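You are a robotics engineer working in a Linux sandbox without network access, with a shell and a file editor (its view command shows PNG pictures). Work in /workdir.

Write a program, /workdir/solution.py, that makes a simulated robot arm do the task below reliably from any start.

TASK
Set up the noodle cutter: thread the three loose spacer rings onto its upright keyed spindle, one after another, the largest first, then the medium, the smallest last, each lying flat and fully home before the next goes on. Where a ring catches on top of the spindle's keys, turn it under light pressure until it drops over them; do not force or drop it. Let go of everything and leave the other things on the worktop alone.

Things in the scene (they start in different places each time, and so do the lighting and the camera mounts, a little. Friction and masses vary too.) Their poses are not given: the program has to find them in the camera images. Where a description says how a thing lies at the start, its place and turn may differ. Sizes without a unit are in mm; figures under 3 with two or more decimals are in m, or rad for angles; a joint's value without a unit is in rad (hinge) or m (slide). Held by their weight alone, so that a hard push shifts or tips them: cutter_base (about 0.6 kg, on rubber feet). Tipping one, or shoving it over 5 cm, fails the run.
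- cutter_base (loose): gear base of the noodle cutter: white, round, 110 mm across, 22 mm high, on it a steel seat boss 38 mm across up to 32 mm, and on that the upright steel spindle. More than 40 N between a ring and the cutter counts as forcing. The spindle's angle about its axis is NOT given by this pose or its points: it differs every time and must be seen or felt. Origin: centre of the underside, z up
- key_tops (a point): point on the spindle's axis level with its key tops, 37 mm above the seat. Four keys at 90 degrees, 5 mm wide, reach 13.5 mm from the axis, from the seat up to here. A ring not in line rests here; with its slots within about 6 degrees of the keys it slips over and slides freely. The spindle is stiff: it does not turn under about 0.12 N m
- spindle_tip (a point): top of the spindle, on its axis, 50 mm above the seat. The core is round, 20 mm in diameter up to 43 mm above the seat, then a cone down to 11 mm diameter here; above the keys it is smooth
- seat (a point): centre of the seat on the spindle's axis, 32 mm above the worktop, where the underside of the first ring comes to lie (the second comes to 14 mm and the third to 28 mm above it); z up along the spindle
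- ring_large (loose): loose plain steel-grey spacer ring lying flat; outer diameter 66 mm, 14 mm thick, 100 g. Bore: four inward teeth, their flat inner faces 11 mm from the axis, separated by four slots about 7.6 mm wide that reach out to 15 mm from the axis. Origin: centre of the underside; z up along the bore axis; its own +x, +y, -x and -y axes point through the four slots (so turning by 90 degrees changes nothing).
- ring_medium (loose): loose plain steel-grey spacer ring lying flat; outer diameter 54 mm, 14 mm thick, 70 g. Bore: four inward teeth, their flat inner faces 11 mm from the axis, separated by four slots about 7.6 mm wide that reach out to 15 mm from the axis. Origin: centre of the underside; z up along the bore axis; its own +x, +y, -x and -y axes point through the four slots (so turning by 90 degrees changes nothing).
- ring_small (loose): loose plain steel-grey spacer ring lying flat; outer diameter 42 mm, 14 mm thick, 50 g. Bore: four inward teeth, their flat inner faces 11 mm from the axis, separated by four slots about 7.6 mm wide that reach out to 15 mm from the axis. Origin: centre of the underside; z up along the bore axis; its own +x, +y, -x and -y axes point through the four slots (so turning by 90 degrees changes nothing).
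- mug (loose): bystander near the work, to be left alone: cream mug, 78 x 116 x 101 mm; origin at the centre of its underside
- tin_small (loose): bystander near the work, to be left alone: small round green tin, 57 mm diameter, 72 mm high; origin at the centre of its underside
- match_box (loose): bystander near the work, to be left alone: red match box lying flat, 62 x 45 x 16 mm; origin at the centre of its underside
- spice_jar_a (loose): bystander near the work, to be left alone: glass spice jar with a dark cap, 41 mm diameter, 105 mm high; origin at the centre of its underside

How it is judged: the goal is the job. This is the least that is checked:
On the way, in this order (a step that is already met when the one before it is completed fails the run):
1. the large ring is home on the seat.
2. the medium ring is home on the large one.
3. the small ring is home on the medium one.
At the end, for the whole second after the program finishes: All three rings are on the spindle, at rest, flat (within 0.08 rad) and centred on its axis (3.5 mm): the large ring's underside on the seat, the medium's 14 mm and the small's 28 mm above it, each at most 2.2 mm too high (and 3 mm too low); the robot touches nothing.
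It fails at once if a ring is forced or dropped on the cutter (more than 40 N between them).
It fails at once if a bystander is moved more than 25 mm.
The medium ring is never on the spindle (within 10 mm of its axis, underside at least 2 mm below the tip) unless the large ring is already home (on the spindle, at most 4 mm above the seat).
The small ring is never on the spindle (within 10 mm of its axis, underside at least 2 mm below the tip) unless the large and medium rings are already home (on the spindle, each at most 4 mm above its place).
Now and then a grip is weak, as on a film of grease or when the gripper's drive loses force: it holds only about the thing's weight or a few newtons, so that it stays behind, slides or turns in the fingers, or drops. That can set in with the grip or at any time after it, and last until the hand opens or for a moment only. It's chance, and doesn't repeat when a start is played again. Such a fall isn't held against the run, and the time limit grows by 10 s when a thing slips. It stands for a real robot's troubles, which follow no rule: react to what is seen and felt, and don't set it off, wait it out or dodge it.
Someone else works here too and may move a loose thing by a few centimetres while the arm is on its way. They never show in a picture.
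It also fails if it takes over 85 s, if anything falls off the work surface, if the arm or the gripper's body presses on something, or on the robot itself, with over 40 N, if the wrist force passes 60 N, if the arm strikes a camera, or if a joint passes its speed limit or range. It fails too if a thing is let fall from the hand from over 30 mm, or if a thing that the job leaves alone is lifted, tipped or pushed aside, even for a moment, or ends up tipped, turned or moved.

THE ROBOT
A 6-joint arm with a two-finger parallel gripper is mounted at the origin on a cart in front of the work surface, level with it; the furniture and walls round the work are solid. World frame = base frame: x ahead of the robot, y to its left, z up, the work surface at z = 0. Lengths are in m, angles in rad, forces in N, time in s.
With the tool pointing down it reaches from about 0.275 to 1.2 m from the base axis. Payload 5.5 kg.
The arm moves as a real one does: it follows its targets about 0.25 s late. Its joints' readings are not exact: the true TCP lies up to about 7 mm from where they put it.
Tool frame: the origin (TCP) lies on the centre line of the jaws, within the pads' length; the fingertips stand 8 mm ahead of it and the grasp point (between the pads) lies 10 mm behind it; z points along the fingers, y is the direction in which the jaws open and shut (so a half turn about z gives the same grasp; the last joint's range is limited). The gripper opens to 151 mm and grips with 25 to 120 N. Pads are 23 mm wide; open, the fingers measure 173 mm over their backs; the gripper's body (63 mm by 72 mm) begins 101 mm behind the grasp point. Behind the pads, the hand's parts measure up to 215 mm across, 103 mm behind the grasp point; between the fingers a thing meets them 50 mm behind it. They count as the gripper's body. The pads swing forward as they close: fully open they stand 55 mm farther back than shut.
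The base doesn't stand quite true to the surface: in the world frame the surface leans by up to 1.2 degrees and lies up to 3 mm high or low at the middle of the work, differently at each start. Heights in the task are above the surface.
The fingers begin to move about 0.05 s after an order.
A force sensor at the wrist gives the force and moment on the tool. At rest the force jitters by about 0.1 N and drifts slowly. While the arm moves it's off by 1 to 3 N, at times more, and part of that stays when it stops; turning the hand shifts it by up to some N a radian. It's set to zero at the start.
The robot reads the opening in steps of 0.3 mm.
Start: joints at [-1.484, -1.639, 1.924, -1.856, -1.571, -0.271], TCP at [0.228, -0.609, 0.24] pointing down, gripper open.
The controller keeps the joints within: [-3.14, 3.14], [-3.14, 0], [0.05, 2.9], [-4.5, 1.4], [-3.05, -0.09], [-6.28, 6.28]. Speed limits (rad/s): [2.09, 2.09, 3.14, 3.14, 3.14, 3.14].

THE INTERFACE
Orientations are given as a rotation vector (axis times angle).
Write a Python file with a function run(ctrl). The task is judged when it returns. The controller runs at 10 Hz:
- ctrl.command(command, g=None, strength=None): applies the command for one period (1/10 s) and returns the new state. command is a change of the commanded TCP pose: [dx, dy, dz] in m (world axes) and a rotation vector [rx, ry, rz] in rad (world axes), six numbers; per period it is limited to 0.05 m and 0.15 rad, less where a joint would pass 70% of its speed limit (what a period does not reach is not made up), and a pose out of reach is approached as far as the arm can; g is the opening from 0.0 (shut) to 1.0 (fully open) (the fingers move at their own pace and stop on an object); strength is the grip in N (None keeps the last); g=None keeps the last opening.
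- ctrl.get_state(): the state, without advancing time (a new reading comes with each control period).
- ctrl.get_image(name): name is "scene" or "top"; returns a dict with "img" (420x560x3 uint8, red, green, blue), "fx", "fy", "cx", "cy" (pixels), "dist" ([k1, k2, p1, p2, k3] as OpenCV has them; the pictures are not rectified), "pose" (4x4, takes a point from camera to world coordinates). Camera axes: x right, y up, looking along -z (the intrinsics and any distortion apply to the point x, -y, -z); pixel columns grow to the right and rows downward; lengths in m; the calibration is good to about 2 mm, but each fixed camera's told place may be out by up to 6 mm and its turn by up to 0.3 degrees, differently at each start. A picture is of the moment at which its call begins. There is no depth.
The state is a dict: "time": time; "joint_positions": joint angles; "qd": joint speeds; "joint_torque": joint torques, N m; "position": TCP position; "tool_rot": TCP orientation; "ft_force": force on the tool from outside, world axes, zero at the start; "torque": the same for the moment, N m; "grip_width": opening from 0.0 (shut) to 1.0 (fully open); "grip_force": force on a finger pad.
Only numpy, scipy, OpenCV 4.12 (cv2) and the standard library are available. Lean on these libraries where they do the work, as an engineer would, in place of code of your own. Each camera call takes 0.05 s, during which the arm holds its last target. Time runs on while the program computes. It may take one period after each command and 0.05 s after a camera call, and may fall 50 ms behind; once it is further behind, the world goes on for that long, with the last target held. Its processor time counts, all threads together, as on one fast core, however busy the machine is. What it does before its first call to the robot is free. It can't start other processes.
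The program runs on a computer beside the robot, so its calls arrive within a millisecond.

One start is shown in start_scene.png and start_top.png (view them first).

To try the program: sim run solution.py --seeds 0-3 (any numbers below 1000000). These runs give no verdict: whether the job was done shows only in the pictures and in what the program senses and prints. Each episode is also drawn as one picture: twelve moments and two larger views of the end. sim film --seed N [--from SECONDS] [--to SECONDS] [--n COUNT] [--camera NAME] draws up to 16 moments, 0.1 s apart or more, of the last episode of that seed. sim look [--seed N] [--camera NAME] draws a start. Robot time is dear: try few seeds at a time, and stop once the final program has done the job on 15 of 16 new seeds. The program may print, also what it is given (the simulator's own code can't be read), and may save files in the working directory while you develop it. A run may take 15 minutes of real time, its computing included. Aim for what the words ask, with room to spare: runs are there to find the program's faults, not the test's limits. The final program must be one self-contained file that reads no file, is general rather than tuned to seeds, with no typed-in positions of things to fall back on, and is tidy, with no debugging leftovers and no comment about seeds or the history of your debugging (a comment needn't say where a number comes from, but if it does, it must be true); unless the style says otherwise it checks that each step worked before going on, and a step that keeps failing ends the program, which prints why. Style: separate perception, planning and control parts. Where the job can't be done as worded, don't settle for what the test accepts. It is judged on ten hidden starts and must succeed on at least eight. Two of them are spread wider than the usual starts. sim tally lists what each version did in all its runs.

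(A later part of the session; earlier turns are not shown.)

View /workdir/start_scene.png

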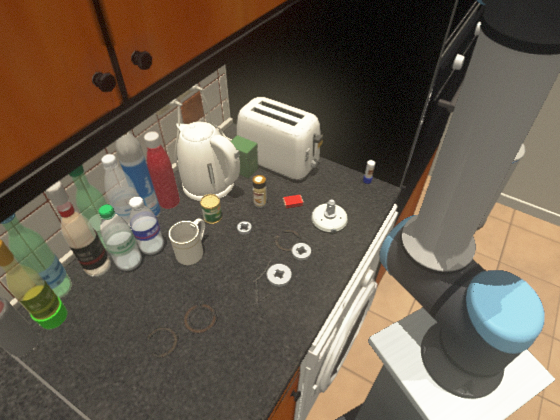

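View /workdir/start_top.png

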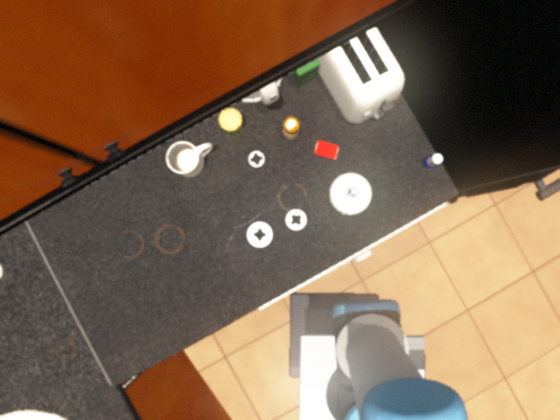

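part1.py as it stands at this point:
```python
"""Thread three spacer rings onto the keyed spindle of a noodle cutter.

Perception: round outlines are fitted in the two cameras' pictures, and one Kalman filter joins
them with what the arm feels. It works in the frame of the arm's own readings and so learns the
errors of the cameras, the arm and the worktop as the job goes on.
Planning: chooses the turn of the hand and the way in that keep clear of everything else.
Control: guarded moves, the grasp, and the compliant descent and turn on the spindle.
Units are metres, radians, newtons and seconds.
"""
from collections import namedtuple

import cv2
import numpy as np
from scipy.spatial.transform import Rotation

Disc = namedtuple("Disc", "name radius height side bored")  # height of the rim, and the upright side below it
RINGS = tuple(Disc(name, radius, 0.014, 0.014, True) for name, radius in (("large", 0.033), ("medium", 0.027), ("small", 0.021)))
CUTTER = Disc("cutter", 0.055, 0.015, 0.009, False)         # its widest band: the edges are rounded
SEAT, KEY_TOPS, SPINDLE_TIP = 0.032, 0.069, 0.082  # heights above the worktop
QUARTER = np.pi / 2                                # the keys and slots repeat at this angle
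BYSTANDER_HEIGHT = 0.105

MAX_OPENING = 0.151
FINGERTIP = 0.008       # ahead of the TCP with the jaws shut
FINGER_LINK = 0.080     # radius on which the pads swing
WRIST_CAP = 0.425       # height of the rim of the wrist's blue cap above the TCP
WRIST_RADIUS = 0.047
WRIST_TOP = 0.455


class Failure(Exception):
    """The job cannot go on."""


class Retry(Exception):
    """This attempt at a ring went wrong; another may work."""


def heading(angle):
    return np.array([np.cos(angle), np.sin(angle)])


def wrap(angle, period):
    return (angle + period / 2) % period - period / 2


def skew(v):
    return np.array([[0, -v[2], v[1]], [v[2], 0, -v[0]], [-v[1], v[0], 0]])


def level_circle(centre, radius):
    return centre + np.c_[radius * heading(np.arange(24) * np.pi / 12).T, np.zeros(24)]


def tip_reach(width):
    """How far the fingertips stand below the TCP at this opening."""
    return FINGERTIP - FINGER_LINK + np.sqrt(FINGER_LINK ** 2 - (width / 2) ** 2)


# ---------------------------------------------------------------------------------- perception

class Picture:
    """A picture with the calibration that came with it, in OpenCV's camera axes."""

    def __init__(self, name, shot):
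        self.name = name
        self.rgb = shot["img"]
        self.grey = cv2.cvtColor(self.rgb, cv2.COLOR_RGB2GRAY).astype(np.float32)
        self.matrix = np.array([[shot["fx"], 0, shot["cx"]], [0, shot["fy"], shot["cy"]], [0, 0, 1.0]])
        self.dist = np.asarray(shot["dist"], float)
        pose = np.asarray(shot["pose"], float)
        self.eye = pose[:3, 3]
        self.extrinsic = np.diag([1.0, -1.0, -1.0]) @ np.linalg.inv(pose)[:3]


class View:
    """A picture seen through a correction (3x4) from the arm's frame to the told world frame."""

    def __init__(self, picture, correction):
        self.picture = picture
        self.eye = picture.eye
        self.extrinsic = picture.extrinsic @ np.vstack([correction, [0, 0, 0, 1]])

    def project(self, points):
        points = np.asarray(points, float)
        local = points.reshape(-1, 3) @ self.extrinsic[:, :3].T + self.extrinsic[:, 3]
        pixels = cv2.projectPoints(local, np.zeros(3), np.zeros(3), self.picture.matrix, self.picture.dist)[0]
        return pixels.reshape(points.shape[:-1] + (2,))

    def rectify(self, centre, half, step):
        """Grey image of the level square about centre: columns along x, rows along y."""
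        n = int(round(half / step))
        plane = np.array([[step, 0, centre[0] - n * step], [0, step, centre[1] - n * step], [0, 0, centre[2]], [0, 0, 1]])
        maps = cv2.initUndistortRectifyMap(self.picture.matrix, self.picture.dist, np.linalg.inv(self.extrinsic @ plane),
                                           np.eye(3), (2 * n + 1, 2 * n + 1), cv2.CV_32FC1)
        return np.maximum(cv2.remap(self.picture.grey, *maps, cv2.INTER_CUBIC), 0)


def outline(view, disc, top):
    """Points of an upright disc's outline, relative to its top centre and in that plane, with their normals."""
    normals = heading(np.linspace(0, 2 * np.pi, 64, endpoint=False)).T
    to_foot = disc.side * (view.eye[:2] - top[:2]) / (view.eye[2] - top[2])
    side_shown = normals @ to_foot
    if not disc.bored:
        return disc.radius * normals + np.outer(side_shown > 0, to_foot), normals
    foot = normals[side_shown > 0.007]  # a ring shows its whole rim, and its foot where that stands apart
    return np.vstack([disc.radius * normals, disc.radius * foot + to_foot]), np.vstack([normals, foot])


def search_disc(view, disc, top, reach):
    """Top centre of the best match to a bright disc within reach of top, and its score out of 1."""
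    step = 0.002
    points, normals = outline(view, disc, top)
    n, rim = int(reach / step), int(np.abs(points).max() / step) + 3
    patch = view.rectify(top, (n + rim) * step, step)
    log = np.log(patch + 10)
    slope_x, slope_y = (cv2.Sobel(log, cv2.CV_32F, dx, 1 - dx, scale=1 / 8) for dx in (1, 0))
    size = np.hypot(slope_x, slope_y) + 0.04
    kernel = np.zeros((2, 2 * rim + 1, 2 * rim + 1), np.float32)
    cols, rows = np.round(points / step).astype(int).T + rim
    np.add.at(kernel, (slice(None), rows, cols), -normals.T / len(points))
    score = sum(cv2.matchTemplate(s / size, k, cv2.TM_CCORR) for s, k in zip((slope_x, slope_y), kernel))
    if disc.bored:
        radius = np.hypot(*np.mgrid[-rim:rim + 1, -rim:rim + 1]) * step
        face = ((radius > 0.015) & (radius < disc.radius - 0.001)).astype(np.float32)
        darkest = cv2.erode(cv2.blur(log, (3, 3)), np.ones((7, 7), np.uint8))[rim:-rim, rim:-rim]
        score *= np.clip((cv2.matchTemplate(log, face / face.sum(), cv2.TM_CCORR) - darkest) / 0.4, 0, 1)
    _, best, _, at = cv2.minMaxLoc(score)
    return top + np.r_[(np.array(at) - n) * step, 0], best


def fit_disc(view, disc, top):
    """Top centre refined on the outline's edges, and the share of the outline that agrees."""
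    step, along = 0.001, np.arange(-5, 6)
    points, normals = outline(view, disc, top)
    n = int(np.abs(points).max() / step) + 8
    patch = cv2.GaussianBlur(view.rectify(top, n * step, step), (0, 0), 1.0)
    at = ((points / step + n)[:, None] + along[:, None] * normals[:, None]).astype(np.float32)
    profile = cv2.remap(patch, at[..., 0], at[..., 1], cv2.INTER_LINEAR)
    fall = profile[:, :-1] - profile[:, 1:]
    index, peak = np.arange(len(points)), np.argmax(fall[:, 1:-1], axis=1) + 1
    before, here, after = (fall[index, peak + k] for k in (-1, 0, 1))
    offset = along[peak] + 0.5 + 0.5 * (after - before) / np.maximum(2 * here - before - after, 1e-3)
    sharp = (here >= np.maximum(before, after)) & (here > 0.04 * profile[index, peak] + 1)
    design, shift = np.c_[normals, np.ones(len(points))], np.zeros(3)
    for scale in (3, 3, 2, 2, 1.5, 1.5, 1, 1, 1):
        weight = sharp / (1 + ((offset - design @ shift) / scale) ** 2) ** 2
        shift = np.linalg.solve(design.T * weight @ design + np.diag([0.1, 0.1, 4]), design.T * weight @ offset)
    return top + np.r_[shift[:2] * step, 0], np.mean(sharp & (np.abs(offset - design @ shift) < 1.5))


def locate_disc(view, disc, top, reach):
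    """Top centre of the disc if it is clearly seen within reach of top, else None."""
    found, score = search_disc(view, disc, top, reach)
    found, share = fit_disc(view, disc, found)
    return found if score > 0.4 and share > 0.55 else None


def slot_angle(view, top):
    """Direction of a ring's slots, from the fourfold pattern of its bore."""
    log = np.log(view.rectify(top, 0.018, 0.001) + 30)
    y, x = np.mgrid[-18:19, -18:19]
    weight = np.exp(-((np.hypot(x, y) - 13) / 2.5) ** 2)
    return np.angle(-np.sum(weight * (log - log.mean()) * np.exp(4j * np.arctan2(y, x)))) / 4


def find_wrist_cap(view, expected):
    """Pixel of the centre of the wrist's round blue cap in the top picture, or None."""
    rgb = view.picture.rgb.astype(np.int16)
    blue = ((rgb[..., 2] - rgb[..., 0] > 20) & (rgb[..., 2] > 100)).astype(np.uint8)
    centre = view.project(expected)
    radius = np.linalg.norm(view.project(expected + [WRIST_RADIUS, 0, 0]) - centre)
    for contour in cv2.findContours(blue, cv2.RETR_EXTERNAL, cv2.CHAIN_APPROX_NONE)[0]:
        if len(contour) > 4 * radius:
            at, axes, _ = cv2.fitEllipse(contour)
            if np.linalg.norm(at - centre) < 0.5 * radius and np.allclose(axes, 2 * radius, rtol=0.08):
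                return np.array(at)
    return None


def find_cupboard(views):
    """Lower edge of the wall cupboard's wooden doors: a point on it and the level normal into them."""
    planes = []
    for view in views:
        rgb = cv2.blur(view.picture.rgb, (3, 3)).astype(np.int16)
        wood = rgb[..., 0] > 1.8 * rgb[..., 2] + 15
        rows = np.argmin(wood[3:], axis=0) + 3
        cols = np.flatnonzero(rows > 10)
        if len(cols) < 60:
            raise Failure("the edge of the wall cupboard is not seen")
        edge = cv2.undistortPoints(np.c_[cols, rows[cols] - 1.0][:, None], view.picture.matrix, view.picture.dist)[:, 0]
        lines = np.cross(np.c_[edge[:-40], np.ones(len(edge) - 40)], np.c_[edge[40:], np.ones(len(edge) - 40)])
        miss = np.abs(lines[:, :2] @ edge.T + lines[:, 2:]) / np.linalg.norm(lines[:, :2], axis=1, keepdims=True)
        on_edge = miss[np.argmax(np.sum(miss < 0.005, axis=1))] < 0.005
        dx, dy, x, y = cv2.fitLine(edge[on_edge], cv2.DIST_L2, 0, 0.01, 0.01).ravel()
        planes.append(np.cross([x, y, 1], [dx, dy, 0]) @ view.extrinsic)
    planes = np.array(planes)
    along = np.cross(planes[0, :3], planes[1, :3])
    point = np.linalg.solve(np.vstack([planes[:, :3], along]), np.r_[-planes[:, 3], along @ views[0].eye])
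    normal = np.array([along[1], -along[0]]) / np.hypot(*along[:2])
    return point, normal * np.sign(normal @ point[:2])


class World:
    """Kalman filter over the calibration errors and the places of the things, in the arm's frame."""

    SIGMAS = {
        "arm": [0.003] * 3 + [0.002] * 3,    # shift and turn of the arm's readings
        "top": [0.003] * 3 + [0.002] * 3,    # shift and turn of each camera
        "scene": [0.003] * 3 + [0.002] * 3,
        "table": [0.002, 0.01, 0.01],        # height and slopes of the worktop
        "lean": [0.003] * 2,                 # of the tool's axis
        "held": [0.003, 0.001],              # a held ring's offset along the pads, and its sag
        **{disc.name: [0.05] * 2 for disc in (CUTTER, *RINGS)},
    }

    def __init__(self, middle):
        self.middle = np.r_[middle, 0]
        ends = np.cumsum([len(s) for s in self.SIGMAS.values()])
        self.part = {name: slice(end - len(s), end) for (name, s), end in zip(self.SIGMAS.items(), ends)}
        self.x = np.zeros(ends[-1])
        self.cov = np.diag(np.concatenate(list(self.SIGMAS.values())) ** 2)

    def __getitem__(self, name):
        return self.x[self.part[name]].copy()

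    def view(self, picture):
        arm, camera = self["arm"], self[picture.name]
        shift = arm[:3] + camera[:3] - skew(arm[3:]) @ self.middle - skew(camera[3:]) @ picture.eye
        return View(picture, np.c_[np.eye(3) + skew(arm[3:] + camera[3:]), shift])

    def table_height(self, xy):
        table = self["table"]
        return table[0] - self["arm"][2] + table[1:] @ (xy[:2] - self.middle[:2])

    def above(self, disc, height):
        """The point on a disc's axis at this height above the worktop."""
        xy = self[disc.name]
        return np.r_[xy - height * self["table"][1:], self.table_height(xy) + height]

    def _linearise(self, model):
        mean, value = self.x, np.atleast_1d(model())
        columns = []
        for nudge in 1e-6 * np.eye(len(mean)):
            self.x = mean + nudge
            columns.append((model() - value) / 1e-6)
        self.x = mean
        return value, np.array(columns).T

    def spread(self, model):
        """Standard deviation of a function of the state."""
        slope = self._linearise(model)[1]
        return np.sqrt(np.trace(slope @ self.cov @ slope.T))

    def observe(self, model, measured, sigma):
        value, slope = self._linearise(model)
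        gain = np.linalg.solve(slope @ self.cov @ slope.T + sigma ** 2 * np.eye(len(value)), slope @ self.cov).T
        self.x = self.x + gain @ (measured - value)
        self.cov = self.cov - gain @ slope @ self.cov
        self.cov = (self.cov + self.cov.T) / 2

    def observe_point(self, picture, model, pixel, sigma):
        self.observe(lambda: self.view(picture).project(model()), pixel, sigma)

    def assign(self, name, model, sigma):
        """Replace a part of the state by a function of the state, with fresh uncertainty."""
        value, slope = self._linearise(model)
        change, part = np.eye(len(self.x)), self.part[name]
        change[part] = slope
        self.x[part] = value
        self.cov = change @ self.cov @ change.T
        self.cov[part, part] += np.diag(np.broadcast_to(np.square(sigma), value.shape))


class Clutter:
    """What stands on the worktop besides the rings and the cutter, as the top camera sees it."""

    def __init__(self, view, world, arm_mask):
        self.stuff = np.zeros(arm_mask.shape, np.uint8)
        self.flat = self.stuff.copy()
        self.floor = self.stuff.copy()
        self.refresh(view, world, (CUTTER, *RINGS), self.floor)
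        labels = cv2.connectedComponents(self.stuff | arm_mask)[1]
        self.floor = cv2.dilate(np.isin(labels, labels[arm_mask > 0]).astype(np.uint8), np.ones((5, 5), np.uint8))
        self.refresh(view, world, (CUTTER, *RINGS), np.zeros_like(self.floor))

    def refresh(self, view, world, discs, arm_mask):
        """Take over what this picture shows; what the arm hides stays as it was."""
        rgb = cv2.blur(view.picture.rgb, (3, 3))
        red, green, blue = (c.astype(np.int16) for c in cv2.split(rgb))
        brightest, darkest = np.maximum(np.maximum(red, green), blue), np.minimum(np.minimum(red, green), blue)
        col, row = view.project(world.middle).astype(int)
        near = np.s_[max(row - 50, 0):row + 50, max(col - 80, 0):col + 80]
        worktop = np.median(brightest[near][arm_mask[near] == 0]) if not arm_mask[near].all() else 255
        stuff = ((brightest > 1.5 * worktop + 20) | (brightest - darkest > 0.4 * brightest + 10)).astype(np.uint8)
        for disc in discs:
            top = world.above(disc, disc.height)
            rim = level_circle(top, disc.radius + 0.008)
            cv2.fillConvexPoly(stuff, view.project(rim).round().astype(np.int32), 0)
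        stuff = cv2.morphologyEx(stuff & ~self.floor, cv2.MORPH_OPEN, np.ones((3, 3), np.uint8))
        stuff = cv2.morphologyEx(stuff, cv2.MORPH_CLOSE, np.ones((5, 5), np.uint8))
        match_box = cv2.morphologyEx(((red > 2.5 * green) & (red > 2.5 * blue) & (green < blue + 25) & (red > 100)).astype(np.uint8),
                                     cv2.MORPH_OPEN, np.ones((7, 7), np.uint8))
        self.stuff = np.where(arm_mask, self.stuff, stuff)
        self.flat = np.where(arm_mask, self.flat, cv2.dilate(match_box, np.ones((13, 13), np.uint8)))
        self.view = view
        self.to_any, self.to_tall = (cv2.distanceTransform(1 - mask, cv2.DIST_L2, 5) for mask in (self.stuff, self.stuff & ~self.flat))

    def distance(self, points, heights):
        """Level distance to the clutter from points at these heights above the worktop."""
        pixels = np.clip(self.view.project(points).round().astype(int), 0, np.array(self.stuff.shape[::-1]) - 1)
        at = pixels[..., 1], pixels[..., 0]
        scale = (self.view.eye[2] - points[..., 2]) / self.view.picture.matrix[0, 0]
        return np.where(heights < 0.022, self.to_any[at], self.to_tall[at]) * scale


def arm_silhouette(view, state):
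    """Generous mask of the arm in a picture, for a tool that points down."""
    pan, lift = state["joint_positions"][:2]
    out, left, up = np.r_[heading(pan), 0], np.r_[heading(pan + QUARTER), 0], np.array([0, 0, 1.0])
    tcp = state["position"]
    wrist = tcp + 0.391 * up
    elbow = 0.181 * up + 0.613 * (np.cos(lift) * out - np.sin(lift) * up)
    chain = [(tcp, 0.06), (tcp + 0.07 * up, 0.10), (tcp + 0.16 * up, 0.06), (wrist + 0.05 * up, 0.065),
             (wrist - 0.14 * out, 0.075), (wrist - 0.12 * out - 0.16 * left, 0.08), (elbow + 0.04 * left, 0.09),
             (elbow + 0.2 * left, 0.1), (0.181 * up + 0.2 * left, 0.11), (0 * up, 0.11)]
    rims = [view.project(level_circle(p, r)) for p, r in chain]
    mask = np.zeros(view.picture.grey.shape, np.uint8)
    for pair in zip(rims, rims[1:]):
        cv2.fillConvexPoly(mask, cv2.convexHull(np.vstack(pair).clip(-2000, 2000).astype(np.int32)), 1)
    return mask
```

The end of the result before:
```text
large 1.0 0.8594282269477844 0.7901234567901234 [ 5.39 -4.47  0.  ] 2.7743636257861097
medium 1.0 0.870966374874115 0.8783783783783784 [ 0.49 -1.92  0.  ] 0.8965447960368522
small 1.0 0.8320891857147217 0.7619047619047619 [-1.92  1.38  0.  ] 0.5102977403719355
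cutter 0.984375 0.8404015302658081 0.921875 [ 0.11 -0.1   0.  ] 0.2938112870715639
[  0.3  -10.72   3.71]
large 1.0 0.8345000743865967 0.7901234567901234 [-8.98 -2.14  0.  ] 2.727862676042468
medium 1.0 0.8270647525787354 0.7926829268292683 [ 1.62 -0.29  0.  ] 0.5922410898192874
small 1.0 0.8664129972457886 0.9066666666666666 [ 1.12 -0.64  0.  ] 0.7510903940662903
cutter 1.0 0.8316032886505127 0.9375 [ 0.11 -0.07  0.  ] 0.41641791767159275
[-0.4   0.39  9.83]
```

```bash
cd /workdir; cat > part2.py <<'E'


class Tracker:
    """Keeps the world model up to date from the two cameras."""

    MOVED = 0.004  # a thing seen this far from where it was has been moved

    def __init__(self, ctrl, arm):
        self.ctrl, self.arm = ctrl, arm
        self.lying = list(RINGS)  # rings on the worktop
        self.slots = {}           # direction of each lying ring's slots, where known
        self.moved = set()        # things found moved since the flag was last cleared
        self.counted = set()      # sightings that the filter already has
        top, scene = self.picture("top"), self.picture("scene")
        self.scene_eye = scene.eye
        told = View(top, np.eye(4)[:3])
        places = {disc: self._search_worktop(told, disc) for disc in (CUTTER, *RINGS)}
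        self.world = World(np.mean(list(places.values()), axis=0)[:2])
        for disc, place in places.items():
            self.world.assign(disc.name, lambda: place[:2], 0.05)
            self._sight(top, disc, 0.01)
        for disc in places:
            self._sight(scene, disc, 0.03, may_have_moved=False)
        view = self.world.view(top)
        self.clutter = Clutter(view, self.world, arm_silhouette(view, arm.state))
        self.cupboard_pictures = top, scene
        self.cupboard = None

    def picture(self, name):
        return Picture(name, self.ctrl.get_image(name))

    @staticmethod
    def _search_worktop(view, disc):
        found = locate_disc(view, disc, np.r_[view.eye[:2], disc.height], 0.45)
        if found is None:
            raise Failure(f"the {disc.name} {'ring ' * disc.bored}is not seen on the worktop")
        return found

    def _sight(self, picture, disc, reach, may_have_moved=True):
        """Look for a thing near its last place and tell the filter; True if it was seen."""
        def rim():
            return self.world.above(disc, disc.height)

        view = self.world.view(picture)
        found = locate_disc(view, disc, rim(), self.MOVED if may_have_moved else reach)
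        if may_have_moved and (found is None or np.linalg.norm(found - rim()) > self.MOVED):
            found = locate_disc(view, disc, rim(), reach, 0.6)
            if found is not None and np.linalg.norm(found - rim()) > self.MOVED:
                self.relocate(disc, found)
        if found is None:
            return False
        if (disc, picture.name) not in self.counted:
            self.counted.add((disc, picture.name))
            self.world.observe_point(picture, rim, view.project(found), 0.2)
            if picture.name == "top" and disc.bored:
                self.slots[disc] = slot_angle(view, found)
        return True

    def relocate(self, disc, place):
        self.world.assign(disc.name, lambda: place[:2], 0.05)
        self.forget_sightings(disc)
        self.slots.pop(disc, None)
        self.moved.add(disc)

    def forget_sightings(self, disc):
        self.counted -= {(disc, "top"), (disc, "scene")}

    def look_from_above(self):
        """Calibrate on the wrist's cap, and update whatever the arm does not hide."""
        picture, world = self.picture("top"), self.world

        def cap():
            return self.arm.position + WRIST_CAP * np.r_[world["lean"], 1]

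        pixel = find_wrist_cap(world.view(picture), cap())
        if pixel is not None:
            world.observe_point(picture, cap, pixel, 0.6)
        view = world.view(picture)
        hidden = arm_silhouette(view, self.arm.state)
        for disc in (CUTTER, *self.lying):
            cols, rows = view.project(level_circle(world.above(disc, disc.height), disc.radius)).astype(int).T
            if not hidden[rows.clip(0, hidden.shape[0] - 1), cols.clip(0, hidden.shape[1] - 1)].any():
                self._sight(picture, disc, 0.08)
        self.clutter.refresh(world.view(picture), world, (CUTTER, *self.lying), hidden)
        if self.cupboard is None:
            self.cupboard = find_cupboard([world.view(p) for p in self.cupboard_pictures])

    def sees(self, disc):
        """Look for a thing under the hand with the oblique camera."""
        return self._sight(self.picture("scene"), disc, 0.08)

    def still_there(self, disc):
        """Whether a thing that the hand partly hides is where it was."""
        picture, before = self.picture("scene"), self.world.above(disc, disc.height)
        found, share = fit_disc(self.world.view(picture), disc, before)
        if share > 0.3 and np.linalg.norm(found - before) < self.MOVED:
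            return True
        return self._sight(picture, disc, 0.08) and disc not in self.moved

    def find_again(self, ring):
        """Search the whole worktop for a ring that is not where it should be."""
        top = self.picture("top")
        self.relocate(ring, self._search_worktop(self.world.view(top), ring))
        self._sight(top, ring, 0.01)
        if ring not in self.lying:
            self.lying.append(ring)

    def measure_held(self, ring, underside):
        """Refine where the ring sits in the hand; underside() gives its place from the filter's state."""
        def rim():
            return underside() + [0, 0, ring.height]

        picture = self.picture("scene")
        view = self.world.view(picture)
        found = locate_disc(view, ring._replace(bored=True), rim(), 0.014)
        if found is None:
            return
        if np.linalg.norm(found - rim()) > max(0.003, 2 * self.world.spread(rim)):  # it has slid in the fingers
            self.world.assign("held", lambda: self.world["held"], [0.001, 0.004])
        self.world.observe_point(picture, rim, view.project(found), 0.25)

    def height_on_spindle(self, ring, home):
        """Height of a ring's underside if it is seen on the spindle, else None."""
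        view = self.world.view(self.picture("scene"))
        best, best_share = None, 0.4
        for height in np.linspace(home, KEY_TOPS, 1 + int(np.ceil((KEY_TOPS - home) / 0.005))):
            rim = self.world.above(CUTTER, height + ring.height)
            found, share = fit_disc(view, ring, rim)
            per_height = (rim[:2] - view.eye[:2]) / (view.eye[2] - rim[2])  # a rise looks like this shift
            rise = (found - rim)[:2] @ per_height / (per_height @ per_height)
            if share > best_share and np.linalg.norm((found - rim)[:2] - rise * per_height) < 0.003:
                best, best_share = height + rise, share
        return best


# ------------------------------------------------------------------------------------ planning

TRAVEL = BYSTANDER_HEIGHT + 0.017  # height of the hand's lowest point between places
LOW = 0.022                        # its height over rings and the match box
TIP_GAP = 0.0025                   # the fingertips stay this far above a held ring's underside
RELEASE_GAP = 0.006                # each jaw opens this far from a ring to let it go
SWEEP = 1.75                       # turn that passes every key position
STANDBY = np.array([0.345, -0.10])  # close to the base, clear of the furniture and out of the cameras' way

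Grasp = namedtuple("Grasp", "yaw opening shaft")  # shaft: where the hand comes down from travel height


def hand_outline(opening):
    """Points round the hand's lower parts: across the jaws, along them, and above the fingertips."""
    parts = ((0.012, 0.012, 0.0), (0.014, 0.022, 0.018), (0.022, 0.033, 0.035))
    points = [(x, side * (opening / 2 + y), z) for half, out, z in parts
              for x in (-half, 0, half) for y in (0, out) for side in (-1, 1)]
    return np.array(points + [(-0.022, 0, 0.06), (0.022, 0, 0.06)])


class Planner:
    def __init__(self, tracker):
        self.tracker, self.world = tracker, tracker.world

    def facing(self, xy):
        """The hand's turn at which the oblique camera sees between the jaws."""
        return np.arctan2(*(xy[:2] - self.tracker.scene_eye[:2])[::-1])

    def clearance(self, xy, tips, opening, yaws, target):
        """For each yaw, the least gap to other things as the hand comes straight down to tips above the worktop."""
        hand = hand_outline(opening)
        cos, sin = heading(yaws)[..., None]
        places = xy + np.stack([cos * hand[:, 0] - sin * hand[:, 1], sin * hand[:, 0] + cos * hand[:, 1]], axis=-1)
        lowest = np.broadcast_to(tips + hand[:, 2], places.shape[:2])
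        gaps = []
        for level in (0, 0.07, BYSTANDER_HEIGHT):
            heights = np.maximum(lowest, level)
            gap = self.tracker.clutter.distance(np.dstack([places, heights + self.world.table_height(xy)]), heights)
            gaps.append(np.where(lowest < TRAVEL, gap - 0.003, 1))
        columns = [(ring, ring.radius, LOW) for ring in self.tracker.lying]
        for disc, radius, height in columns + [(CUTTER, CUTTER.radius, SEAT), (CUTTER, RINGS[0].radius, TRAVEL)]:
            if disc is not target:
                gaps.append(np.where(lowest < height, np.linalg.norm(places - self.world[disc.name], axis=-1) - radius, 1))
        return np.min(gaps, axis=(0, 2))

    def shaft(self, xy):
        """The place nearest xy where the wrist can rise in front of the wall cupboard."""
        if self.tracker.cupboard is None:
            return xy
        point, normal = self.tracker.cupboard
        return xy + normal * min(0, normal @ (point[:2] - xy) - WRIST_RADIUS - 0.025)

    def grasp(self, ring):
        xy = self.world[ring.name]
        shaft = self.shaft(xy)
        turns = np.radians(np.arange(-90, 90, 5))
        yaws = self.facing(xy) + turns
        options = []
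        for jaw_gap, penalty in ((0.011, 0), (0.007, 0.006)):
            opening = 2 * (ring.radius + jaw_gap)
            gaps = self.clearance(xy, 0, opening, yaws, ring)
            for place in np.linspace(shaft, xy, int(np.ceil(np.linalg.norm(shaft - xy) / 0.015)), endpoint=False):
                gaps = np.minimum(gaps, self.clearance(place, LOW, opening, yaws, ring))
            merit = np.minimum(gaps, 0.02) - 0.004 * np.abs(turns) - penalty
            best = np.argmax(merit)
            options.append((merit[best], gaps[best], Grasp(yaws[best], opening, shaft)))
        _, gap, grasp = max(options, key=lambda option: option[0])
        if gap < -0.002:
            raise Failure(f"there is no room for the fingers round the {ring.name} ring")
        return grasp

    def threading(self, ring, home, aligned_yaw):
        """Yaw at which to meet the keys, and the direction to turn in. aligned_yaw is None if the keys are unknown."""
        xy, step = self.world[CUTTER.name], QUARTER / 18
        facing = self.facing(xy)
        first = facing if aligned_yaw is None else facing + wrap(aligned_yaw - facing, step)
        yaws = first + step * np.arange(-18, 18)
        gaps = np.minimum(self.clearance(xy, home, 2 * (ring.radius + RELEASE_GAP), yaws, CUTTER), 0.02)
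        options = []
        for i, yaw in enumerate(yaws):
            if aligned_yaw is None or abs(wrap(yaw - aligned_yaw, QUARTER)) < step / 2:
                for way in (1, -1):
                    swept = gaps[(i + way * np.arange(-2, int(SWEEP / step))) % len(yaws)].min()
                    merit = swept if aligned_yaw is None else gaps[i] + 0.1 * swept
                    options.append((merit - 0.002 * abs(yaw + 0.3 * way * (aligned_yaw is None) - facing), yaw, way))
        return max(options)[1:]

    def lies_free(self, ring):
        """False if the ring overlaps something, and so cannot be lying flat on the worktop."""
        xy = self.world[ring.name]
        others = [disc for disc in (CUTTER, *self.tracker.lying) if disc is not ring]
        return all(np.linalg.norm(xy - self.world[d.name]) > ring.radius + d.radius - 0.004 for d in others)


# ------------------------------------------------------------------------------------- control

PERIOD = 0.1
GRIP = 35.0


class Arm:
    """Moves the downward-pointing hand. A pose is x, y, z and the yaw of the tool's x axis."""

    LAG = 0.861, -0.197  # the arm follows its target as a second-order filter with these coefficients
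    SPEED, TURN_SPEED = 0.31, 1.0
    LEVER = 0.37         # from the fingertips to the point that the sensor's moments refer to

    def __init__(self, ctrl):
        self.ctrl = ctrl
        self.state = ctrl.get_state()
        self.goal = np.r_[self.position, self._tool_yaw()]
        self._earlier, self._sent = self.goal.copy(), self.goal.copy()
        self._opening = MAX_OPENING
        self.tare()

    def _tool_yaw(self):
        return np.arctan2(*Rotation.from_rotvec(self.state["tool_rot"]).as_matrix()[1::-1, 0])

    @property
    def position(self):
        return np.array(self.state["position"])

    @property
    def yaw(self):
        return self.goal[3] + wrap(self._tool_yaw() - self.goal[3], 2 * np.pi)

    @property
    def width(self):
        return self.state["grip_width"] * MAX_OPENING

    def tare(self):
        self._zero = np.r_[self.state["ft_force"], self.state["torque"]]

    def load(self):
        """Sideways force, upward force and twist on the fingertips. The moments give the finer sideways reading."""
        wrench = np.r_[self.state["ft_force"], self.state["torque"]] - self._zero
        return np.array([-wrench[4], wrench[3]]) / self.LEVER, wrench[2], wrench[5]

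    def nearest_yaw(self, yaw):
        """The same grasp by the shortest turn, well inside the last joint's range."""
        yaw = self.goal[3] + wrap(yaw - self.goal[3], np.pi)
        return yaw - np.pi * np.sign(yaw) * (abs(yaw) > 3.5)

    def set_opening(self, opening):
        self._opening = opening

    def step(self, goal=None):
        """One period towards goal. The target leads the goal so as to cancel the arm's lag."""
        goal = self.goal if goal is None else np.array(goal, float)
        change = (goal - self.LAG[0] * self.goal - self.LAG[1] * self._earlier) / (1 - sum(self.LAG)) - self._sent
        change /= max(1, np.linalg.norm(change[:3]) / 0.049, abs(change[3]) / 0.149)
        self.state = self.ctrl.command([*change[:3], 0, 0, change[3]], self._opening / MAX_OPENING, GRIP)
        self._sent += change
        self._earlier, self.goal = self.goal, goal

    def wait(self, periods):
        for _ in range(periods):
            self.step()

    def move(self, xy=None, z=None, yaw=None, speed=SPEED):
        """Straight move with ramped speed; what is not given stays as it is."""
        start, end = self.goal.copy(), self.goal.copy()
        for index, value in ((slice(2), xy), (2, z), (3, yaw)):
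            if value is not None:
                end[index] = value
        distance, turn = np.linalg.norm((end - start)[:3]), abs(end[3] - start[3])
        swing = abs(np.arctan2(end[1], end[0]) - np.arctan2(start[1], start[0]))
        if distance < 1e-4 and turn < 1e-3:
            return
        duration = max(distance / speed, turn / self.TURN_SPEED, (turn + 1.3 * swing) / 1.45)
        ramp = [1, 2, 2, 1] if distance > 0.03 or turn > 0.1 else [1, 1]
        pace = np.convolve(np.ones(int(np.ceil(duration / PERIOD))), ramp)
        for share in np.cumsum(pace) / pace.sum():
            self.step(start + share * (end - start))

    def settle(self):
        """Come to rest in free space, making up anything the controller's limits cut off."""
        for _ in range(4):
            self.wait(2)
            error = np.r_[self.position, self.yaw] - self.goal
            if np.linalg.norm(error[:3]) < 0.001 and abs(error[3]) < 0.01:
                return
            self.wait(3)
            self._sent += np.r_[self.position, self.yaw] - self.goal
            self.wait(3)
        raise Failure("the arm does not reach its target")

    def touch_down(self, lowest, rebound, speed=0.004):
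        """Sink until something is felt, then rise by rebound. Returns the TCP's height at contact, or None."""
        recent = [self.state["ft_force"][2]] * 3
        while self.goal[2] > lowest:
            self.step(self.goal - [0, 0, speed * PERIOD, 0])
            force = self.state["ft_force"][2] - np.median(recent[-3:])
            if force > 3:
                height = self.position[2] + 1.2e-5 * force
                self.step(np.r_[self.goal[:2], height + min(rebound, 0.001), self.goal[3]])
                self.move(z=height + rebound)
                return height
            recent.append(self.state["ft_force"][2])
        return None


class Held:
    """A ring in the hand."""

    def __init__(self, arm, world, ring, drop, slots):
        self.arm, self.world, self.ring = arm, world, ring
        self.drop = drop    # from the TCP down to the ring's underside, as grasped
        self.slots = slots  # direction of its slots relative to the hand, or None
        self.width = arm.width

    def offset(self, yaw):
        along, sag = self.world["held"]
        return np.r_[along * heading(yaw), -self.drop - sag]

    def underside(self):
        return self.arm.position + self.offset(self.arm.yaw)

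    def pose_for(self, underside, yaw):
        return np.r_[underside - self.offset(yaw), yaw]

    def carry(self, underside, yaw):
        pose = self.pose_for(underside, yaw)
        self.arm.move(pose[:2], pose[2], pose[3])
        self.check()

    def check(self):
        if self.arm.width < self.width - 0.003:
            raise Retry("it slipped out of the fingers")


class Threader:
    """Lowers a held ring along the spindle, giving way to whatever pushes it sideways."""

    FEEL_SPEED, SLIDE_SPEED, TURN_SPEED = 0.004, 0.02, 0.4
    PRESS = 5.0  # the light pressure under which a ring is turned

    def __init__(self, held):
        self.held, self.arm, self.world = held, held.arm, held.world
        self.yaw = self.arm.goal[3]
        place = self.arm.goal[:3] + held.offset(self.yaw)
        self.foot = self.world.above(CUTTER, 0)
        self.axis = self.world.above(CUTTER, 1) - self.foot
        self.height = place[2] - self.foot[2]  # of the ring's underside above the worktop
        self.shift = np.zeros(2)               # from the expected axis
        self.coast = []
        self.key_yaw = None                    # the hand's yaw with the slots centred on the keys, if felt
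        self.key_height = None                 # where the key tops were felt
        self.arm.tare()

    def measured_height(self):
        return self.held.underside()[2] - self.foot[2]

    def _step(self, sink=0.0, turn=0.0):
        """One period. Pushed sideways beyond what friction explains, the ring goes with the push and a little further."""
        side, up, _ = self.arm.load()
        push = np.linalg.norm(side)
        if push > 0.35 + 0.45 * max(up, 0):
            self.coast = [0.00025 * side / push] * 2
        if self.coast:
            self.shift = self.shift + self.coast.pop()
        self.height -= sink
        self.yaw += turn
        self.arm.step(self.held.pose_for(self.foot + self.height * self.axis + np.r_[self.shift, 0], self.yaw))
        self.held.check()

    def lower(self, to_height, fast_above=np.inf):
        """Sink to to_height. Returns the height at which the ring is stopped, or None if it gets there."""
        for _ in range(150):
            side, up, twist = self.arm.load()
            push = np.linalg.norm(side)
            if up > 3 and (push < 0.35 + 0.45 * up or up > 10):
                stopped_at = self.measured_height()
                self.height = stopped_at - 0.0002
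                self._step()
                return stopped_at
            if self.height <= to_height:
                return None
            if up < 1.2 and push < 1 and self.height > fast_above + 0.0005:
                sink = min(self.SLIDE_SPEED * PERIOD, self.height - fast_above)
            else:
                sink = self.FEEL_SPEED * PERIOD * np.clip(1.5 - push / 1.5, 0, 1)
            self._step(sink, 0.012 * np.sign(twist) * (abs(twist) > 0.04))
        raise Retry("it binds on the spindle")

    def rise(self, by):
        target = self.height + by
        while self.height < target - 1e-6:
            self._step(-min(self.SLIDE_SPEED * PERIOD, target - self.height))

    def over_tip(self, to_height):
        """Get the ring over the spindle's tip, trying the places round about if it lands on top."""
        first = self.shift.copy()
        for attempt in range(7):
            stopped_at = self.lower(to_height)
            if stopped_at is None or stopped_at < (KEY_TOPS + SPINDLE_TIP) / 2:
                return stopped_at
            self.rise(0.002)
            self.shift, self.coast = first + 0.006 * heading(self.yaw + np.pi * (attempt + attempt // 2 / 3)), []
            pose = self.held.pose_for(self.foot + self.height * self.axis + np.r_[self.shift, 0], self.yaw)
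            self.arm.move(pose[:2], speed=0.05)
            self.arm.wait(2)
            self.arm.tare()
        raise Retry("the bore does not find the spindle's tip")

    def centre(self):
        """Lift off the keys and circle within the bore's play, so that the core nudges the ring to the middle."""
        self.rise(0.001)
        self.arm.wait(2)
        self.arm.tare()
        circle = [np.zeros(2), *(0.001 * heading(np.arange(17) * np.pi / 8).T), np.zeros(2)]
        for here, there in zip(circle, circle[1:]):
            self.shift = self.shift + there - here
            self._step()

    def turn_to(self, yaw):
        """Turn under light pressure towards yaw. True as soon as the ring has dropped over the keys."""
        way, forces = np.sign(yaw - self.yaw), []
        while way * (yaw - self.yaw) > 0:
            _, up, twist = self.arm.load()
            forces.append(up)
            sunk = self.measured_height() < self.key_height - 0.001
            if up < 1.2 or up < min(max(forces[-4:]) - 3, 2.5) or sunk or -way * twist > 0.1:
                entry = self.arm.yaw
                stopped_at = self.lower(self.key_height - 0.0025)
                if stopped_at is None:
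                    self.key_yaw = entry + way * 0.06
                    return True
                self.key_height, forces = stopped_at, []
            self._step(np.clip(1e-5 * (self.PRESS - up), -0.0002, 0.0002), way * self.TURN_SPEED * PERIOD)
        return False

    def over_keys(self, way, expect_aligned):
        start = self.yaw
        if expect_aligned and self.turn_to(start - way * 0.17) or self.turn_to(start + way * SWEEP):
            return
        self.centre()
        if self.lower(self.key_height - 0.0025) is not None and not self.turn_to(start - way * 0.17):
            raise Retry("it does not drop over the keys")

    def thread(self, home, doubt, way, expect_aligned):
        """Bring the ring home. doubt is how far the heights may be out. True if it was felt to arrive."""
        self.key_height = self.over_tip(KEY_TOPS - doubt)
        if self.key_height is not None:
            self.over_keys(way, expect_aligned)
            home, doubt = home + self.key_height - KEY_TOPS, 0.0015
        stopped_at = self.lower(home - doubt - 0.001, fast_above=home + doubt)
        if stopped_at is not None and stopped_at > home + doubt + 0.002:
            raise Retry("it stops short of its place")
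        return stopped_at


class Job:
    ATTEMPTS = 4

    def __init__(self, ctrl):
        self.arm = Arm(ctrl)
        self.tracker = Tracker(ctrl, self.arm)
        self.world = self.tracker.world
        self.planner = Planner(self.tracker)
        self.keys = None  # direction of the spindle's keys, once felt
        self.held = None

    def run(self):
        self.arm.set_opening(2 * RINGS[0].radius + 0.022)
        self.arm.move(STANDBY, self.travel_z(STANDBY), self.arm.nearest_yaw(self.planner.facing(self.world.middle)))
        self.arm.settle()
        self.tracker.look_from_above()
        for index, ring in enumerate(RINGS):
            self.fit(ring, SEAT + index * ring.height)

    def fit(self, ring, home):
        """Put one ring on the spindle, starting afresh from wherever it is seen after a mishap."""
        on_keys, first_place = False, self.world[ring.name]
        for _ in range(self.ATTEMPTS):
            try:
                if on_keys:
                    self.regrasp_on_keys(ring, home)
                else:
                    if not self.planner.lies_free(ring):
                        self.pick(ring)
                        self.put_down(first_place)
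                        self.find_again(ring)
                    self.pick(ring)
                    first_place = self.world[ring.name]
                    self.place(home)
            except Retry as reason:
                print(f"{ring.name} ring: {reason}")
                if self.held and self.arm.width > self.held.width - 0.003:
                    self.take_back(first_place)
            self.let_go(ring)
            height = self.tracker.height_on_spindle(ring, home)
            if height is not None and height < home + 0.0045:
                return
            on_keys = height is not None
            print(f"{ring.name} ring: {'still on the keys' if on_keys else 'not on the spindle'}")
            if not on_keys:
                self.find_again(ring)
        raise Failure(f"the {ring.name} ring is not home after {self.ATTEMPTS} attempts")

    def travel_z(self, xy):
        doubt = self.world.spread(lambda: self.world.table_height(xy))
        return self.world.table_height(xy) + TRAVEL + FINGERTIP / 2 + 2 * doubt

    def ascend(self):
        """Up to travel height, first backing out from under the cupboard."""
        here = self.arm.goal[:2]
        shaft = self.planner.shaft(here)
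        if np.linalg.norm(shaft - here) > 0.002:
            self.arm.move(z=self.world.table_height(here) + LOW + (self.held.drop if self.held else tip_reach(self.arm.width)))
            self.arm.move(shaft)
        self.arm.move(z=self.travel_z(shaft))

    def hover_over(self, ring):
        """Travel to a ring and see it there; follows it if it has been moved."""
        for _ in range(4):
            self.tracker.moved.discard(ring)
            grasp = self.planner.grasp(ring)
            self.arm.set_opening(grasp.opening)
            self.arm.move(grasp.shaft, self.travel_z(grasp.shaft), self.arm.nearest_yaw(grasp.yaw))
            self.arm.settle()
            seen = self.tracker.sees(ring)
            self.tracker.look_from_above()
            if not seen:
                self.find_again(ring)
            if ring not in self.tracker.moved:
                now = self.planner.grasp(ring)
                if abs(wrap(now.yaw - grasp.yaw, np.pi)) < 0.3 and np.linalg.norm(now.shaft - grasp.shaft) < 0.006:
                    return now
        raise Retry("it does not stay in sight")

    def descend_to(self, ring):
        """Bring the open jaws down to just above a ring."""
        for _ in range(3):
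            grasp, xy = self.hover_over(ring), self.world[ring.name]
            self.arm.set_opening(grasp.opening)
            self.arm.move(grasp.shaft, self.world.table_height(xy) + LOW + tip_reach(grasp.opening), self.arm.nearest_yaw(grasp.yaw))
            self.arm.move(xy)
            self.arm.settle()
            if self.tracker.still_there(ring):
                return
            self.ascend()
        raise Retry("it does not stay under the hand")

    def pick(self, ring):
        """Feel for the worktop either side of the ring, grasp the ring just above it, and lift."""
        arm, world = self.arm, self.world
        self.descend_to(ring)
        xy, open_reach, shut_reach = arm.goal[:2], tip_reach(arm.width), tip_reach(2 * ring.radius - 0.002)
        doubt = 0.001 + 2.5 * world.spread(lambda: world.table_height(xy))
        arm.move(z=min(arm.goal[2], world.table_height(xy) + doubt + open_reach), speed=0.06)
        arm.wait(1)
        slope = abs(world["table"][1:] @ heading(arm.yaw + QUARTER)) * (arm.width / 2 + 0.005)  # one finger lands first
        contact = arm.touch_down(arm.goal[2] - 3 * doubt, TIP_GAP + shut_reach - open_reach - slope / 2)
        if contact is None:
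            raise Failure("the worktop is not felt where it should be")
        table = contact - open_reach - slope
        if table > world.table_height(xy) + doubt + 0.003:
            raise Retry("the fingers landed on something")
        world.observe(lambda: world.table_height(xy), table, 0.0004)
        self.close_on(ring, table, lambda: world[ring.name], self.tracker.slots.get(ring))
        self.tracker.lying.remove(ring)
        self.ascend()
        self.held.check()

    def close_on(self, ring, underside, centre, slots):
        arm = self.arm
        arm.set_opening(2 * ring.radius - 0.012)
        arm.wait(3)
        for _ in range(8):
            before = arm.width
            arm.wait(1)
            if before - arm.width < 0.0005:
                break
        if abs(arm.width - 2 * ring.radius + 0.001) > 0.005:
            raise Retry("the jaws did not close on it")
        self.world.assign("held", lambda: np.r_[(centre() - arm.position[:2]) @ heading(arm.yaw), 0], [0.0005, 0.0004])
        self.held = Held(arm, self.world, ring, arm.position[2] - underside, None if slots is None else slots - arm.yaw)

    def place(self, home):
        """Carry the ring over the spindle, check both by eye, and thread it."""
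        arm, world, held, tracker = self.arm, self.world, self.held, self.tracker
        for _ in range(4):
            held.carry(world.above(CUTTER, TRAVEL), arm.nearest_yaw(self.planner.facing(world[CUTTER.name])))
            arm.settle()
            if CUTTER in tracker.moved:
                tracker.moved.discard(CUTTER)
                self.keys = None
            tracker.sees(CUTTER)
            if CUTTER in tracker.moved:
                continue
            tracker.measure_held(held.ring, held.underside)
            aligned = None if self.keys is None or held.slots is None else self.keys - held.slots
            yaw, way = self.planner.threading(held.ring, home, aligned)
            doubt = 0.0015 + 2 * world.spread(lambda: held.underside()[2] - world.above(CUTTER, 0)[2])
            held.carry(world.above(CUTTER, SPINDLE_TIP + doubt), arm.nearest_yaw(yaw))
            arm.settle()
            if tracker.still_there(CUTTER):
                return self.thread(home, doubt, way, aligned is not None)
            arm.move(z=self.travel_z(arm.goal[:2]))
        raise Retry("the cutter is not seen under it")

    def thread(self, home, doubt, way, expect_aligned):
        world, held = self.world, self.held
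        self.arm.wait(1)
        threader = Threader(held)
        stopped_at = threader.thread(home, doubt, way, expect_aligned)
        if held.slots is not None and (threader.key_yaw is not None or self.keys is None):
            self.keys = held.slots + (self.arm.yaw if threader.key_yaw is None else threader.key_yaw)
        if stopped_at is not None and abs(stopped_at - home) < doubt:
            world.observe(lambda: held.underside() - world.above(CUTTER, home), np.zeros(3), 0.0007)
        world.assign(CUTTER.name, lambda: world[CUTTER.name], 0.0005)
        self.tracker.forget_sightings(CUTTER)

    def regrasp_on_keys(self, ring, home):
        arm, world = self.arm, self.world
        yaw, way = self.planner.threading(ring, home, None)
        rest = world.above(CUTTER, KEY_TOPS)
        arm.set_opening(2 * (ring.radius + RELEASE_GAP))
        arm.move(rest[:2], yaw=arm.nearest_yaw(yaw))
        arm.move(z=rest[2] + TIP_GAP + tip_reach(2 * ring.radius))
        arm.settle()
        self.close_on(ring, rest[2], lambda: world[CUTTER.name], None)
        arm.move(z=arm.goal[2] + 0.002)
        arm.wait(2)
        self.thread(home, 0.003, way, False)

    def take_back(self, place):
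        """Draw a ring that will not go on back off the spindle, and lay it on the worktop."""
        try:
            threader = Threader(self.held)
            threader.shift = (self.held.underside() - self.world.above(CUTTER, threader.height))[:2]
            threader.rise(SPINDLE_TIP + 0.005 - threader.height)
            self.ascend()
            self.put_down(place)
        except Retry as reason:
            print(f"{self.held.ring.name} ring: {reason}")

    def put_down(self, xy):
        arm, held = self.arm, self.held
        self.world.assign(held.ring.name, lambda: xy, 0.05)
        grasp = self.planner.grasp(held.ring)
        table = self.world.table_height(xy)
        arm.move(grasp.shaft, self.travel_z(xy), arm.nearest_yaw(grasp.yaw))
        arm.move(z=table + LOW + held.drop)
        arm.move(xy)
        arm.move(z=table + 0.012 + held.drop)
        arm.settle()
        arm.touch_down(table + held.drop - 0.006, 0)
        self.let_go(held.ring)

    def let_go(self, ring):
        """Open the jaws and rise; over the cutter, turn so that the camera sees the spindle."""
        arm = self.arm
        self.held = None
        if arm.width < 2 * (ring.radius + RELEASE_GAP) - 0.001:
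            arm.set_opening(2 * (ring.radius + RELEASE_GAP))
            arm.wait(3)
        self.ascend()
        facing = arm.nearest_yaw(self.planner.facing(arm.goal))
        arm.move(yaw=np.clip(arm.goal[3], facing - 0.35, facing + 0.35))
        arm.wait(1)

    def find_again(self, ring):
        self.arm.move(STANDBY, self.travel_z(STANDBY))
        self.arm.settle()
        self.tracker.find_again(ring)
        self.tracker.look_from_above()


def run(ctrl):
    try:
        Job(ctrl).run()
        print("All three rings are home.")
    except Failure as reason:
        print(f"Stopped: {reason}.")
E
python3 - <<'E'
s=open('part1.py').read()
s=s.replace("def locate_disc(view, disc, top, reach):","def locate_disc(view, disc, top, reach, least_score=0.4):").replace("score > 0.4 and share > 0.55","score > least_score and share > 0.5")
open('solution.py','w').write(s+open('part2.py').read().replace("ring._replace(bored=True)","ring"))
E
cat > harness.py <<'E'


# ======== development harness
import pickle as _pk, os as _os, functools as _ft
np.set_printoptions(precision=2,suppress=True,linewidth=200)
_run=run
_tag=['']
_C=[None]
def _t(): return _C[0].get_state()['time']
def _trace(cls,name,fmt=None):
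    f=getattr(cls,name)
    def g(self,*a,**k):
        _tag.append(name);t0=_t()
        try: r=f(self,*a,**k)
        finally: _tag.pop()
        if fmt: print('%5.1f-%5.1f %s %s'%(t0,_t(),name,fmt(self,r,*a)))
        return r
    setattr(cls,name,g)
_mm=lambda v:None if v is None else np.round(np.asarray(v)*1e3,1)
_trace(Arm,'touch_down',lambda s,r,*a:_mm(r));_trace(Arm,'move');_trace(Arm,'settle')
_trace(Job,'close_on',lambda s,r,ring,u,*a:f"{ring.name} w{_mm(s.arm.width)} F{s.arm.state['grip_force']:.0f} e{_mm(s.world['held'])} at{_mm(s.arm.position)} yaw{s.arm.yaw:.2f} shaft{_mm(s.planner.shaft(s.arm.goal[:2])-s.arm.goal[:2])}")
_trace(Tracker,'relocate',lambda s,r,d,p:f"{d.name} {_mm(p)} tcp{_mm(s.arm.position)}")
_trace(Tracker,'height_on_spindle',lambda s,r,d,h:f"{d.name} {_mm(None if r is None else r-h)}")
_trace(Threader,'lower',lambda s,r,*a:f"{_mm(r)} shift{_mm(s.shift)} yaw{s.yaw:.2f}")
_trace(Threader,'turn_to',lambda s,r,*a:f"{r} yaw{s.yaw:.2f}");_trace(Threader,'centre',lambda s,r:_mm(s.shift))
_loc=locate_disc
_last=[None]
def locate_disc(view,disc,top,reach,least_score=.4):
    r=_loc(view,disc,top,reach,least_score)
    if _tag[-1]=='measure_held': _last[0]=None if r is None else r-top
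    return r
_trace(Tracker,'measure_held',lambda s,r,*a:f"innov{_mm(_last[0])} held{_mm(s.world['held'])}")
class _Ctrl:
    def __init__(s,c):
        s.c=c;p=c.get_state()
        s.F=None;s.buf=[]
    def get_state(s): return s.c.get_state()
    def dump(s,x): _pk.dump(x,s.F);s.F.flush()
    def get_image(s,n):
        r=s.c.get_image(n)
        if s.F is None:
            k='%04d'%(int(abs(r['pose'][0,3])*1e7)%10000);print('log',k);s.F=open(f'/workdir/data/r{k}.pkl','wb')
        s.dump(('i',(n,_tag[-1],s.c.get_state(),r)));return r
    def command(s,c,g=None,k=None):
        r=s.c.command(c,g,k);s.dump(('l',dict(r,tag='/'.join(_tag[1:]),goal=_A[0].goal.copy(),zero=_A[0]._zero)));return r
_A=[None];_ai=Arm.__init__
def _ai2(s,c): _ai(s,c);_A[0]=s
Arm.__init__=_ai2
def run(ctrl):
    _C[0]=ctrl;_run(_Ctrl(ctrl))
E
cat solution.py harness.py > dev.py; sim run dev.py --seeds 1
```

```text
seed 1: ran (52.6 s, 0.2 s of it while the program computed)
  peaks (forces smoothed over 0.04 s; joint_speed as a share of its limit): {'wrist_N': 20.49, 'joint_speed': 0.41}
  printed:
    log 6556
      5.6-  7.4 touch_down -0.1
      7.4-  7.8 close_on large w64.5 F35 e[-1.1  0. ] at[438.1 138.5   9.6] yaw-0.68 shaft[0. 0.]
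      9.6-  9.6 measure_held innov[1.5 0.7 0. ] held[-1.1 -0.1]
     10.6- 14.6 lower 70.0 shift[0. 0.] yaw-0.46
     16.4- 17.1 lower None shift[0.6 1.9] yaw-1.22
     14.6- 17.1 turn_to True yaw-1.22
     17.1- 19.4 lower 33.0 shift[1.1 1.9] yaw-1.22
     20.9- 20.9 height_on_spindle large -0.4
     24.2- 25.9 touch_down 4.0
     25.9- 26.2 close_on medium w52.8 F34 e[-0.6  0. ] at[402.8 405.3  12.4] yaw-0.31 shaft[0. 0.]
     28.8- 28.9 measure_held innov[-0.2  0.2  0. ] held[-0.6  0. ]
     29.9- 34.6 lower None shift[0. 0.] yaw-0.40
     34.6- 36.3 lower 46.4 shift[0. 0.] yaw-0.40
     37.3- 37.4 height_on_spindle medium -1.1
     40.1- 41.6 touch_down 3.9
     41.6- 42.0 close_on small w40.2 F35 e[-0.7  0. ] at[622.3 118.9  11.1] yaw0.14 shaft[0. 0.]
     44.1- 44.2 measure_held innov[ 2.2 -0.4  0. ] held[-0.4 -0.2]
     45.0- 49.5 lower None shift[0. 0.] yaw-0.70
     49.5- 50.4 lower 60.9 shift[0. 0.] yaw-0.70
     51.2- 51.3 height_on_spindle small 0.2
    All three rings are home.
seed 1 drawn, picture: /workdir/pics/film_5_1.png
1 run
```

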